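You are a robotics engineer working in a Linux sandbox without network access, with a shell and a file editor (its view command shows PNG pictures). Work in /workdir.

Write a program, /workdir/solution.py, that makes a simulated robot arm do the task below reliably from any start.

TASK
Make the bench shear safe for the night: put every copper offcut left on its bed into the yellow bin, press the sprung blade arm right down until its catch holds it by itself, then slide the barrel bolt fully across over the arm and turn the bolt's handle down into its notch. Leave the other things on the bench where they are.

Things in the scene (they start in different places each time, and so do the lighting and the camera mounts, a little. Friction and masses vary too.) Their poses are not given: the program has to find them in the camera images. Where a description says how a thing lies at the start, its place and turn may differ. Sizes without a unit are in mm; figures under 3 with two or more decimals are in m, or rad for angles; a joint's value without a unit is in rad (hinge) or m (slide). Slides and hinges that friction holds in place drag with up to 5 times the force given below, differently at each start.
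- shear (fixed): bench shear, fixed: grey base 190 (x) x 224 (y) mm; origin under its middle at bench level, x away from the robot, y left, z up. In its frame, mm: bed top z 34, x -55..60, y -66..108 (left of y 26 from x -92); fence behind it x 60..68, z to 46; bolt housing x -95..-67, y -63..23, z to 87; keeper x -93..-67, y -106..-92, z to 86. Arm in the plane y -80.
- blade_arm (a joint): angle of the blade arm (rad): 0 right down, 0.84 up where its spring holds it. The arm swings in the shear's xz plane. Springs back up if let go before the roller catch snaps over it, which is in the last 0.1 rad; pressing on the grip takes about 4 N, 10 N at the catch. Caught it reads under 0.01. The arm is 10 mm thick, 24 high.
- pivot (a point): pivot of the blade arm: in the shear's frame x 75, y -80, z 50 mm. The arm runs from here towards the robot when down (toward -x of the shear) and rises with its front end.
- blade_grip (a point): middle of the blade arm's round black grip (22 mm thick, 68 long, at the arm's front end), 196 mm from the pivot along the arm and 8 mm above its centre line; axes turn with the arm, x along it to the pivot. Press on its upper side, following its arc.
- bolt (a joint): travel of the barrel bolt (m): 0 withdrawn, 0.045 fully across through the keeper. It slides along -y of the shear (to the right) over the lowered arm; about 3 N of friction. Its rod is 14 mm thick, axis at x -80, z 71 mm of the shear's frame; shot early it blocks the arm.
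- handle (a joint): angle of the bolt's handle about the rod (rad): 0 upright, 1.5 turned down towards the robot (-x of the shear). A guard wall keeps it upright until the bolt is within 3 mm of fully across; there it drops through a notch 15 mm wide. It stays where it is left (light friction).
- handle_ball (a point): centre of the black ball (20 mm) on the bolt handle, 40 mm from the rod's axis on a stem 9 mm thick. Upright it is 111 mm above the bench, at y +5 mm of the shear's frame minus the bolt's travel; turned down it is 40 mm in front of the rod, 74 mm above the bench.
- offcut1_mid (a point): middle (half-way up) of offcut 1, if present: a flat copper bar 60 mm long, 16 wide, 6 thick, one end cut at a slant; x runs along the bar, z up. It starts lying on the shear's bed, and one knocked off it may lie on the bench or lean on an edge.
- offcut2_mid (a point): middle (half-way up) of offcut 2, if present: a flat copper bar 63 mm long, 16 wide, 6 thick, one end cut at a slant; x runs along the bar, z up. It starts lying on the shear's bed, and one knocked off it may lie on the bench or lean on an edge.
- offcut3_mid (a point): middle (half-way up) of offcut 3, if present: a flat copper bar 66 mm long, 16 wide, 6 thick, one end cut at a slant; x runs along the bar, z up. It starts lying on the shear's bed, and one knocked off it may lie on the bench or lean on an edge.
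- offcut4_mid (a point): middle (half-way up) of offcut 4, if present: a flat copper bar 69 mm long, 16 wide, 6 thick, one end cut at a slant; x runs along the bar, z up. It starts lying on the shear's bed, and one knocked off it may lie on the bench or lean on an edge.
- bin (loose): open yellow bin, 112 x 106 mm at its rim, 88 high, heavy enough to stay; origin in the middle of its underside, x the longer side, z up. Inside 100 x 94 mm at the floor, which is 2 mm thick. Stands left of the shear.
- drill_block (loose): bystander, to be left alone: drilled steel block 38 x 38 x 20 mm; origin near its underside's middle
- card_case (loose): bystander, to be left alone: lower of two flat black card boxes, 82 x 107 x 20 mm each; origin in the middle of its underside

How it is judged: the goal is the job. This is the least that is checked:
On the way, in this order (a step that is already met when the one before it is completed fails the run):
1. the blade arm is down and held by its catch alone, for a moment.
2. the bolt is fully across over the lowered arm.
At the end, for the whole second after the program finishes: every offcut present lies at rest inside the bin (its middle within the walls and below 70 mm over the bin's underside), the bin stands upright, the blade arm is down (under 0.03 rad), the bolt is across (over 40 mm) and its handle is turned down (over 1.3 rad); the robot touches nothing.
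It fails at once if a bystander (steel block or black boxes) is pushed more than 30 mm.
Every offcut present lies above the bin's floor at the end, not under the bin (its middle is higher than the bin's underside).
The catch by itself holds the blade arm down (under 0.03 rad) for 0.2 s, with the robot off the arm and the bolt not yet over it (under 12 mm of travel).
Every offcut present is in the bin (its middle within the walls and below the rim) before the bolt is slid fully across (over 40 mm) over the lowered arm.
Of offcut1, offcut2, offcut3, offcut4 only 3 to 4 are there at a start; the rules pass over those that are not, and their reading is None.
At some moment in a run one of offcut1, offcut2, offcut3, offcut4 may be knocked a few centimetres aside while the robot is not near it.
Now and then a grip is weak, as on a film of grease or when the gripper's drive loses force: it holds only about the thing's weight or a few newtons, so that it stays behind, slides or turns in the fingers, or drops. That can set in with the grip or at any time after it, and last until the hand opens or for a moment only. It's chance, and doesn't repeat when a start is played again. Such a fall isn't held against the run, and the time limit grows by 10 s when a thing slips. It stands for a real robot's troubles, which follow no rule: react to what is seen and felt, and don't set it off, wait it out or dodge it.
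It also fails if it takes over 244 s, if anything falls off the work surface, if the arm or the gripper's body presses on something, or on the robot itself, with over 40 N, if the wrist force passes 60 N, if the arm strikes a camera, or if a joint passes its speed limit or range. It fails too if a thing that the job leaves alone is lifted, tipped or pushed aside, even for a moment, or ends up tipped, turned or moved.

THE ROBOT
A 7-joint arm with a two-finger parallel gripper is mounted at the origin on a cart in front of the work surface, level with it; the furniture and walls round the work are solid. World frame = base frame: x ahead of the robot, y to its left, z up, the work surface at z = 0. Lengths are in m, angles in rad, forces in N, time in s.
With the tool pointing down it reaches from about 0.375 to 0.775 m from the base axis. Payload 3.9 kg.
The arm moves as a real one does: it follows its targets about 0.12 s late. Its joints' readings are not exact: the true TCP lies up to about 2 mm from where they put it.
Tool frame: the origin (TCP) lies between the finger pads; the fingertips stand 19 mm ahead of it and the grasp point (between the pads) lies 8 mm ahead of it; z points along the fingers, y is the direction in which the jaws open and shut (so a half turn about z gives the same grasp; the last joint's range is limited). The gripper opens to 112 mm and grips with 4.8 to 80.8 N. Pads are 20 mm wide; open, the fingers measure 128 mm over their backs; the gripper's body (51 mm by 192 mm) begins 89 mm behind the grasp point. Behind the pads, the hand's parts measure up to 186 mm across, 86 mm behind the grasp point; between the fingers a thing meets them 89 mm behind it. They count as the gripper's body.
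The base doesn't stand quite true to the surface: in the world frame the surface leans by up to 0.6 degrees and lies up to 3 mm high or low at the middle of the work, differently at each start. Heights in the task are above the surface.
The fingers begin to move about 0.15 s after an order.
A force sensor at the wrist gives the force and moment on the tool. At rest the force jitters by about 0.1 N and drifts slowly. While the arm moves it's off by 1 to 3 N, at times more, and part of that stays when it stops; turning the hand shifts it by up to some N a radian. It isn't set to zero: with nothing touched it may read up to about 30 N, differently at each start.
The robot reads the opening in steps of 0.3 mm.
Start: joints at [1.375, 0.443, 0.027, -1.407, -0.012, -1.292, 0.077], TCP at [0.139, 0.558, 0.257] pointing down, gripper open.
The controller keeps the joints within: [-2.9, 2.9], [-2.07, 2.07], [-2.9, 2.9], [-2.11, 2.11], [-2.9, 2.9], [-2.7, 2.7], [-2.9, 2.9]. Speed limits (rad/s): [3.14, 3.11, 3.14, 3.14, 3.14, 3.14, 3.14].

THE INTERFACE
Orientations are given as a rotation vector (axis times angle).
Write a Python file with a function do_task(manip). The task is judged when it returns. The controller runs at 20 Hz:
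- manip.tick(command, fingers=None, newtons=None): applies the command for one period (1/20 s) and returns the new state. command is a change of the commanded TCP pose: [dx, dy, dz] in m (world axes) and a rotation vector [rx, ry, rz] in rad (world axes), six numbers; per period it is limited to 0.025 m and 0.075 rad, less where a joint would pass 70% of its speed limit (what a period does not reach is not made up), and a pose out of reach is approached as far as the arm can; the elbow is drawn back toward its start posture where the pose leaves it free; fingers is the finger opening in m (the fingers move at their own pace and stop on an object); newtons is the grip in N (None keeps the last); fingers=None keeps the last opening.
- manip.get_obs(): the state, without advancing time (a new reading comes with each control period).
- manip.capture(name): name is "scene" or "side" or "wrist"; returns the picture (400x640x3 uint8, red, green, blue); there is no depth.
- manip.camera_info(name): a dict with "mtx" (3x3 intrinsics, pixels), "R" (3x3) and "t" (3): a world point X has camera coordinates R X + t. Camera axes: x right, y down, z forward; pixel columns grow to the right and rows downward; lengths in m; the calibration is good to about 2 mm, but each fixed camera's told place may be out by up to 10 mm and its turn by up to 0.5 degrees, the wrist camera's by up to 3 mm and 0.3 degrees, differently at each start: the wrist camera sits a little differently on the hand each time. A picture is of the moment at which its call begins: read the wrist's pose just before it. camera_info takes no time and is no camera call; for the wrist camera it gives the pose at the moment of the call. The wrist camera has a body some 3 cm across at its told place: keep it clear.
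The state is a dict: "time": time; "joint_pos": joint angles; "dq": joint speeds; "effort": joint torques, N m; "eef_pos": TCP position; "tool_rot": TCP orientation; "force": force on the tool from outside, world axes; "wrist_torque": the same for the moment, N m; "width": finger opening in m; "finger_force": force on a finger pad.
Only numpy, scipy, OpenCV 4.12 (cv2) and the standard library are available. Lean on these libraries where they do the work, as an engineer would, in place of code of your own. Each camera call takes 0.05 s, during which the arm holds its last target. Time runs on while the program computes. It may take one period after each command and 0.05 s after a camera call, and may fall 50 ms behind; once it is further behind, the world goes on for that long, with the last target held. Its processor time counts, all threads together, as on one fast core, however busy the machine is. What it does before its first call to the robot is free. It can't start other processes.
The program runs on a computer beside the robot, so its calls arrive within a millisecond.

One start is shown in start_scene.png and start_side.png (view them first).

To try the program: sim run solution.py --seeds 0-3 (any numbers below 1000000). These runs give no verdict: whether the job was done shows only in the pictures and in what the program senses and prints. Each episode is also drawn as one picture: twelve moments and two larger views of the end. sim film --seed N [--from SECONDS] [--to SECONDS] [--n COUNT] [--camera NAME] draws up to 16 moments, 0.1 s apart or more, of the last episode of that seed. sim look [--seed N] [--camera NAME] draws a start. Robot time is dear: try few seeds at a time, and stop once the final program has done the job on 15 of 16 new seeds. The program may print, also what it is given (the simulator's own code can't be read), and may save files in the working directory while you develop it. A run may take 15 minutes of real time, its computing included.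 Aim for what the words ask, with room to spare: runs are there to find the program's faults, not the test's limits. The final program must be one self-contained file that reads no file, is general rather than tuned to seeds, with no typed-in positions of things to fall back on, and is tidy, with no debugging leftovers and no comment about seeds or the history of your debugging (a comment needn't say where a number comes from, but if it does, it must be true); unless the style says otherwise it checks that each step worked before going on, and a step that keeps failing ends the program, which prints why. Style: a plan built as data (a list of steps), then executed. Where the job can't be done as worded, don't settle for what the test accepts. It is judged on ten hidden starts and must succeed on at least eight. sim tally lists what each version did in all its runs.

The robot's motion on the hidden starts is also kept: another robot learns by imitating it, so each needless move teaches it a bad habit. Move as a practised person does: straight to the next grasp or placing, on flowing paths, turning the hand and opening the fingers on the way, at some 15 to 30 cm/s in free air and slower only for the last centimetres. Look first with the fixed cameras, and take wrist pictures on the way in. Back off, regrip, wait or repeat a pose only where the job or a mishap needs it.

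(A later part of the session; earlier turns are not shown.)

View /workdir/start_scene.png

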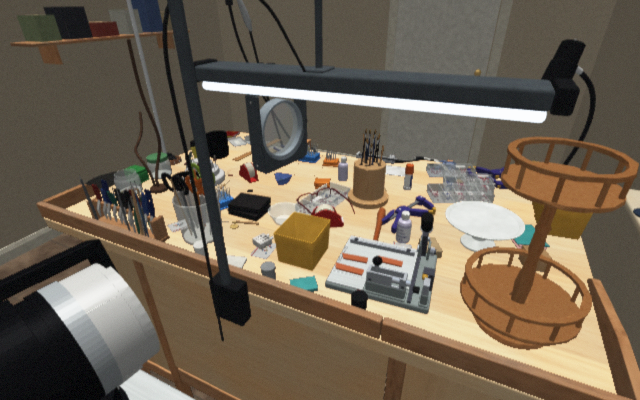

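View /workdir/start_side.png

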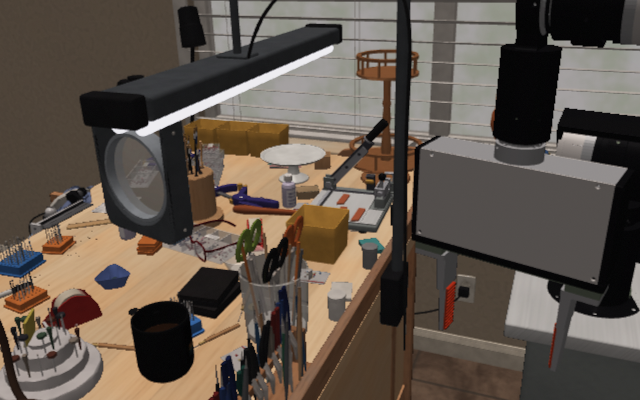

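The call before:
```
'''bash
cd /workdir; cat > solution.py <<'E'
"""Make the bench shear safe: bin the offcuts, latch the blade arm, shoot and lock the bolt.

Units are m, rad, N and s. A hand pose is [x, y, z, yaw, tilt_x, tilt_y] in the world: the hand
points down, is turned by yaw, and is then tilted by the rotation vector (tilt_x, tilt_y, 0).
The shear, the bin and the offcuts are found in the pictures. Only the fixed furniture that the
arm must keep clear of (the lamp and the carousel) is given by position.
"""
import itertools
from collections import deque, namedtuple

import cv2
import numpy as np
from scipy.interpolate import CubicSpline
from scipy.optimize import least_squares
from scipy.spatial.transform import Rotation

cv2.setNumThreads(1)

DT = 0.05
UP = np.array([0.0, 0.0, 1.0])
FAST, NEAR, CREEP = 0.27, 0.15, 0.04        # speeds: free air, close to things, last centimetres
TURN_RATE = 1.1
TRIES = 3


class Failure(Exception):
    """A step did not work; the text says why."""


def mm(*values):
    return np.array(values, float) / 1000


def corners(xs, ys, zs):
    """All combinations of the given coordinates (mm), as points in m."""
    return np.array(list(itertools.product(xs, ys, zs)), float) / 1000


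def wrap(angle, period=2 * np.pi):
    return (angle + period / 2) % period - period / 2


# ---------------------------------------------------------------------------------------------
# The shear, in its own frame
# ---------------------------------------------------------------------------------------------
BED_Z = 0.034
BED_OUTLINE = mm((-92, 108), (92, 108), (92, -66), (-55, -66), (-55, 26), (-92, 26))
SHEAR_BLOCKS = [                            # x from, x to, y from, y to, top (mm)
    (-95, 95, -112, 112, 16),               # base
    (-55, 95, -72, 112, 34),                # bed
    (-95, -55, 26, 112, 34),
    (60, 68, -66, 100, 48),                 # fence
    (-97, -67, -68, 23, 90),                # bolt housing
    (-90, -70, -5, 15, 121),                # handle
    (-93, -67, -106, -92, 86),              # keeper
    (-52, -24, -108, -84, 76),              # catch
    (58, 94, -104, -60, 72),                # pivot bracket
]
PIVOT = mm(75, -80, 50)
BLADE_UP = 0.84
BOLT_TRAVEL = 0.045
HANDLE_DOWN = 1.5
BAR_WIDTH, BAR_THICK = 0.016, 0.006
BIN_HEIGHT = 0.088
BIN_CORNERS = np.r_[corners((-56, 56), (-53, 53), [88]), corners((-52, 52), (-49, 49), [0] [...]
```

View /workdir/d/a.png

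View /workdir/d/b.png

```text
0.06 [ 1.2546 -0.4853  0.4189] [ 0.5621 -0.222   0.006  -0.2586  0.0042 -0.0018] [0.5751 0.0026 0.1241] 0.84 [0.003 0.   ]
0.06 [ 0.9665  2.3941 -0.2625] [ 0.573  -0.1815 -0.005   0.2351 -0.0001 -0.0047] [0.5504 0.067  0.1204] 0.8 [0.003 0.   ]
0.06 [ 1.5862 -0.0881 -1.149 ] [ 0.5535 -0.2089 -0.0019 -0.2056  0.001   0.0002] [0.5534 0.0407 0.1149] 0.8200000000000001 [0.0045 0.    ]
0.07 [-0.3419  0.3495  0.8512] [ 0.5548 -0.2179  0.0043  0.0613 -0.0714  0.0075] [0.5516 0.0593 0.3235] 0.14 [0.045 0.8  ]
0.07 [-1.0315  0.3357 -2.7394] [ 0.5674 -0.2029  0.0042 -0.2112 -0.0031  0.0001] [ 0.5465  0.0598 -0.017 ] 0.8200000000000001 [0.0015 0.    ]
0.06 [-2.5346 -0.3111 -1.4737] [ 0.5581 -0.1826 -0.0113 -0.069   0.0358  0.0975] [0.5845 0.0417 0.2666] 0.8 [0. 0.]
0.05 [-0.0829 -0.5435  1.9241] [ 0.5697 -0.205   0.0099 -0.0563 -0.0002 -0.0027] [0.541  0.0719 0.1363] 0.8200000000000001 [0.003 0.   ]
0.05 [-0.1861  1.0745  0.4437] [ 0.5629 -0.1853 -0.0019 -0.1528  0.0009 -0.0124] [ 0.5398  0.0615 -0.0318] 0.84 [0. 0.]
0.05 [0.2488 1.3423 0.2109] [ 0.5715 -0.1856 -0.      0.1481 -0.0008 -0.0226] [0.5472 0.0547 0.2453] 0.8200000000000001 [0.0015 0.    ]
0.05 [-0.3576 -0.893   0.5   ] [ 0.5673 -0.2113  0.0017  0.1477 -0.001  -0.0084] [0.5309 0.0527 0.1067] 0.8200000000000001 [0.003 0.   ]
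0.06 [ 1.2477  2.2998 -2.0311] [ 0.5722 -0.2167  0.0079 -0.1846  0.0027 -0.0026] [0.5638 0.0523 0.1611] 0.84 [0.003 0.   ]
0.06 [ 1.7142 -0.7887 -1.7372] [ 0.5526 -0.2063 -0.0061 -0.2353 -0.0056 -0.0017] [ 0.5345  0.0582 -0.0607] 0.8200000000000001 [0.003 0.   ]
0.07 [-1.3055  0.6881  1.7538] [ 0.5508 -0.1881  0.0095 -0.1573 -0.0296  0.0006] [0.5492 0.0219 0.1892] 0.8 [0.0015 0.    ]
0.06 [-0.4047 -1.2588  0.9333] [ 0.5683 -0.1882  0.0026 -0.126  -0.0007 -0.0048] [0.5455 0.056  0.0545] 0.8200000000000001 [0.0015 0.    ]
0.07 [ 0.8917 -0.1718  0.0425] [ 0.571  -0.2031  0.0021  0.1962 -0.0116 -0.0236] [0.5601 0.041  0.11  ] 0.8 [0.0045 0.    ]
0.07 [-0.5588  3.1552  1.7339] [ 0.5612 -0.1958 -0.0047 -0.2377 -0.001   0.0001] [0.5624 0.0422 0.066 ] 0.8200000000000001 [0.0015 0.    ]
0.08 [1.3417 0.8741 1.0852] [ 0.5356 -0.2012 -0.004  -0.0826  0.0001  0.0002] [ 0.5473  0.0598 -0.0447] 0.28 [0.045 0.8  ]
0.07 [-2.2198  0.7541  1.6592] [ 0.5741 -0.2145  0.0024 -0.0638  0.0014 -0.011 ] [ 0.5784 -0.0034  0.0641] 0.84 [0.0015 0.    ]
0.08 [ 1.3181 -0.0374  1.6083] [ 0.5626 -0.2     0.0032 -0.2145 -0.0114 -0.0009] [0.5608 0.0425 0.1027] 0.8 [0.003 0.   ]
0.08 [ 0.1378  1.9433 -0.5192] [ 0.5568 -0.1778 -0.0054 -0.2214 -0.0019 -0.0012] [0.5535 0.0372 0.1251] 0.8200000000000001 [0.003 0.   ]
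0.08 [-0.257   0.3333  0.6101] [ 0.5626 -0.214   0.0063  0.009  -0.0019 -0.0242] [ 0.5713 -0.0097  0.0419] 0.8200000000000001 [0.0015 0.    ]
0.08 [-1.3225  0.1375  0.5296] [ 0.5682 -0.2028  0.0143 -0.1996 -0.0013  0.0039] [0.5415 0.0657 0.1874] 0.8 [0. 0.]
0.08 [ 0.5199 -0.0228 -1.5993] [ 0.5551 -0.2171 -0.0088  0.0833 -0.0002  0.0004] [0.5362 0.0504 0.1563] 0.8200000000000001 [0.003 0.   ]
0.07 [0.2754 0.0168 1.8882] [ 0.5664 -0.1976  0.0027 -0.2065 -0.0013 -0.0173] [0.5585 0.0352 0.0499] 0.84 [0.0015 0.    ]
0.046 True [ 0.5647 -0.2148  0.0005 -0.2409  0.0056 -0.02  ] [0.5672 0.0061 0.1035] 0 [[-26.8, -3.5, 37.0, 67.4], [16.5, -3.5, 37.0, 64.8], [-42.2, 66.8, 37.0, 56.1], [5.2, 71.3, 37.0, 60.5]]
0.040 True [ 0.5644 -0.2154  0.0008 -0.24    0.005  -0.0222] [0.5675 0.0059 0.0982] 0 [[-26.8, -3.7, 37.0, 66.8], [16.6, -3.4, 37.0, 64.6], [-42.1, 67.1, 37.0, 56.5], [5.4, 71.1, 37.0, 59.8]]
0.031 True [ 0.5649 -0.216   0.0003 -0.2414  0.006  -0.0235] [0.5675 0.0059 0.0982] 0 [[-26.9, -3.9, 37.0, 66.9], [16.7, -3.6, 37.0, 64.3], [-42.2, 67.0, 37.0, 56.4], [5.4, 71.2, 37.0, 60.0]]
0.149 True [ 0.5652 -0.2172  0.0008 -0.2428  0.0055 -0.0237] [0.5675 0.0059 0.0982] 0 [[-42.3, 67.3, 37.0, 57.1], [5.3, 71.4, 37.0, 60.2], [-26.9, -3.9, 37.0, 66.9], [16.7, -3.6, 37.0, 64.3]]
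0.028 True [ 0.5658 -0.2181  0.0001 -0.2453  0.0055 -0.024 ] [0.5675 0.0059 0.0982] 0 [[-42.4, 67.3, 37.0, 57.6], [5.4, 71.8, 37.0, 60.9], [-26.9, -3.9, 37.0, 66.9], [16.7, -3.6, 37.0, 64.3]]
0.026 True [ 0.5658 -0.2183  0.0008 -0.2446  0.0063 -0.0233] [0.5675 0.0059 0.0982] 0 [[-42.4, 67.7, 37.0, 58.8], [5.4, 71.8, 37.0, 60.9], [-26.9, -3.9, 37.0, 66.9], [16.7, -3.6, 37.0, 64.3]]
0.014 False [ 0.5658 -0.2183  0.0008 -0.2446  0.0063 -0.0233] [0.5675 0.0059 0.0982] 0 [[-42.4, 67.7, 37.0, 58.8], [5.4, 71.8, 37.0, 60.9], [-26.9, -3.9, 37.0, 66.9], [16.7, -3.6, 37.0, 64.3]]
0.023 True [ 0.5658 -0.2186  0.001  -0.2459  0.0059 -0.023 ] [0.5675 0.0059 0.0982] 0 [[-42.4, 67.7, 37.0, 58.8], [5.4, 71.8, 37.0, 60.9], [-26.9, -3.9, 37.0, 66.9], [16.7, -3.6, 37.0, 64.3]]
0.023 True [ 0.5659 -0.2185  0.001  -0.2444  0.0054 -0.0228] [0.5675 0.0059 0.0982] 0 [[-42.4, 67.7, 37.0, 58.8], [5.4, 71.8, 37.0, 60.9], [-26.9, -3.9, 37.0, 66.9], [16.7, -3.6, 37.0, 64.3]]
0.040 True [ 0.5637 -0.1808 -0.0001  0.2456  0.0261 -0.0056] [0.5504 0.067  0.1204] 0 [[16.4, -10.0, 37.0, 64.3], [-31.2, -7.5, 37.0, 57.4], [-0.8, 70.1, 37.0, 67.2]]
0.036 True [ 0.5636 -0.1812 -0.0008  0.245   0.0272 -0.0062] [0.5504 0.067  0.1204] 0 [[16.5, -10.5, 37.0, 64.3], [-31.3, -7.7, 37.0, 57.9], [-0.9, 70.3, 37.0, 66.9]]
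0.030 True [ 0.5636 -0.1817 -0.0014  0.2427  0.0276 -0.0072] [0.5504 0.067  0.1204] 0 [[16.5, -10.7, 37.0, 64.2], [-31.2, -7.7, 37.0, 57.6], [-0.8, 70.4, 37.0, 66.7]]
0.029 True [ 0.5639 -0.1822 -0.0017  0.2435  0.0277 -0.0071] [0.5504 0.067  0.1204] 0 [[16.6, -10.8, 37.0, 63.9], [-0.8, 70.6, 37.0, 66.2], [-31.2, -7.7, 37.0, 57.6]]
0.028 True [ 0.564  -0.1833 -0.0011  0.2371  0.027  -0.0075] [0.5504 0.067  0.1204] 0 [[-0.6, 70.8, 37.0, 66.3], [16.6, -10.8, 37.0, 63.9], [-31.2, -7.7, 37.0, 57.6]]
0.029 True [ 0.5632 -0.1828 -0.0014  0.2407  0.0269 -0.0074] [0.5504 0.067  0.1204] 0 [[16.7, -10.5, 37.0, 63.8], [-31.1, -7.6, 37.0, 58.1], [-0.5, 71.0, 37.0, 66.4]]
0.032 True [ 0.5638 -0.1824 -0.0019  0.2438  0.023  -0.0071] [0.5504 0.067  0.1204] 0 [[16.9, -10.4, 37.0, 64.4], [-30.9, -7.6, 37.0, 58.7], [-0.4, 71.1, 37.0, 67.0]]
0.032 True [ 0.5629 -0.1818 -0.0025  0.2421  0.0209  0.0087] [0.5504 0.067  0.1204] 0 [[17.2, -10.5, 37.0, 65.0], [-30.8, -7.4, 37.0, 59.2], [-0.3, 71.1, 37.0, 67.1]]
0.029 True [ 0.5646 -0.1836 -0.0002  0.2431  0.019   0.0088] [0.5504 0.067  0.1204] 0 [[17.2, -10.5, 37.0, 65.0], [-30.8, -7.4, 37.0, 59.2], [-0.3, 71.1, 37.0, 67.1]]
0.029 True [ 0.5645 -0.1845  0.0002  0.2407 -0.001   0.0084] [0.5504 0.067  0.1204] 0 [[17.2, -10.5, 37.0, 65.0], [-30.8, -7.4, 37.0, 59.2], [-0.3, 71.1, 37.0, 67.1]]
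0.029 True [ 0.5643 -0.1846  0.0008  0.2408 -0.0038  0.0081] [0.5504 0.067  0.1204] 0 [[17.2, -10.5, 37.0, 65.0], [-30.8, -7.4, 37.0, 59.2], [-0.3, 71.1, 37.0, 67.1]]
```

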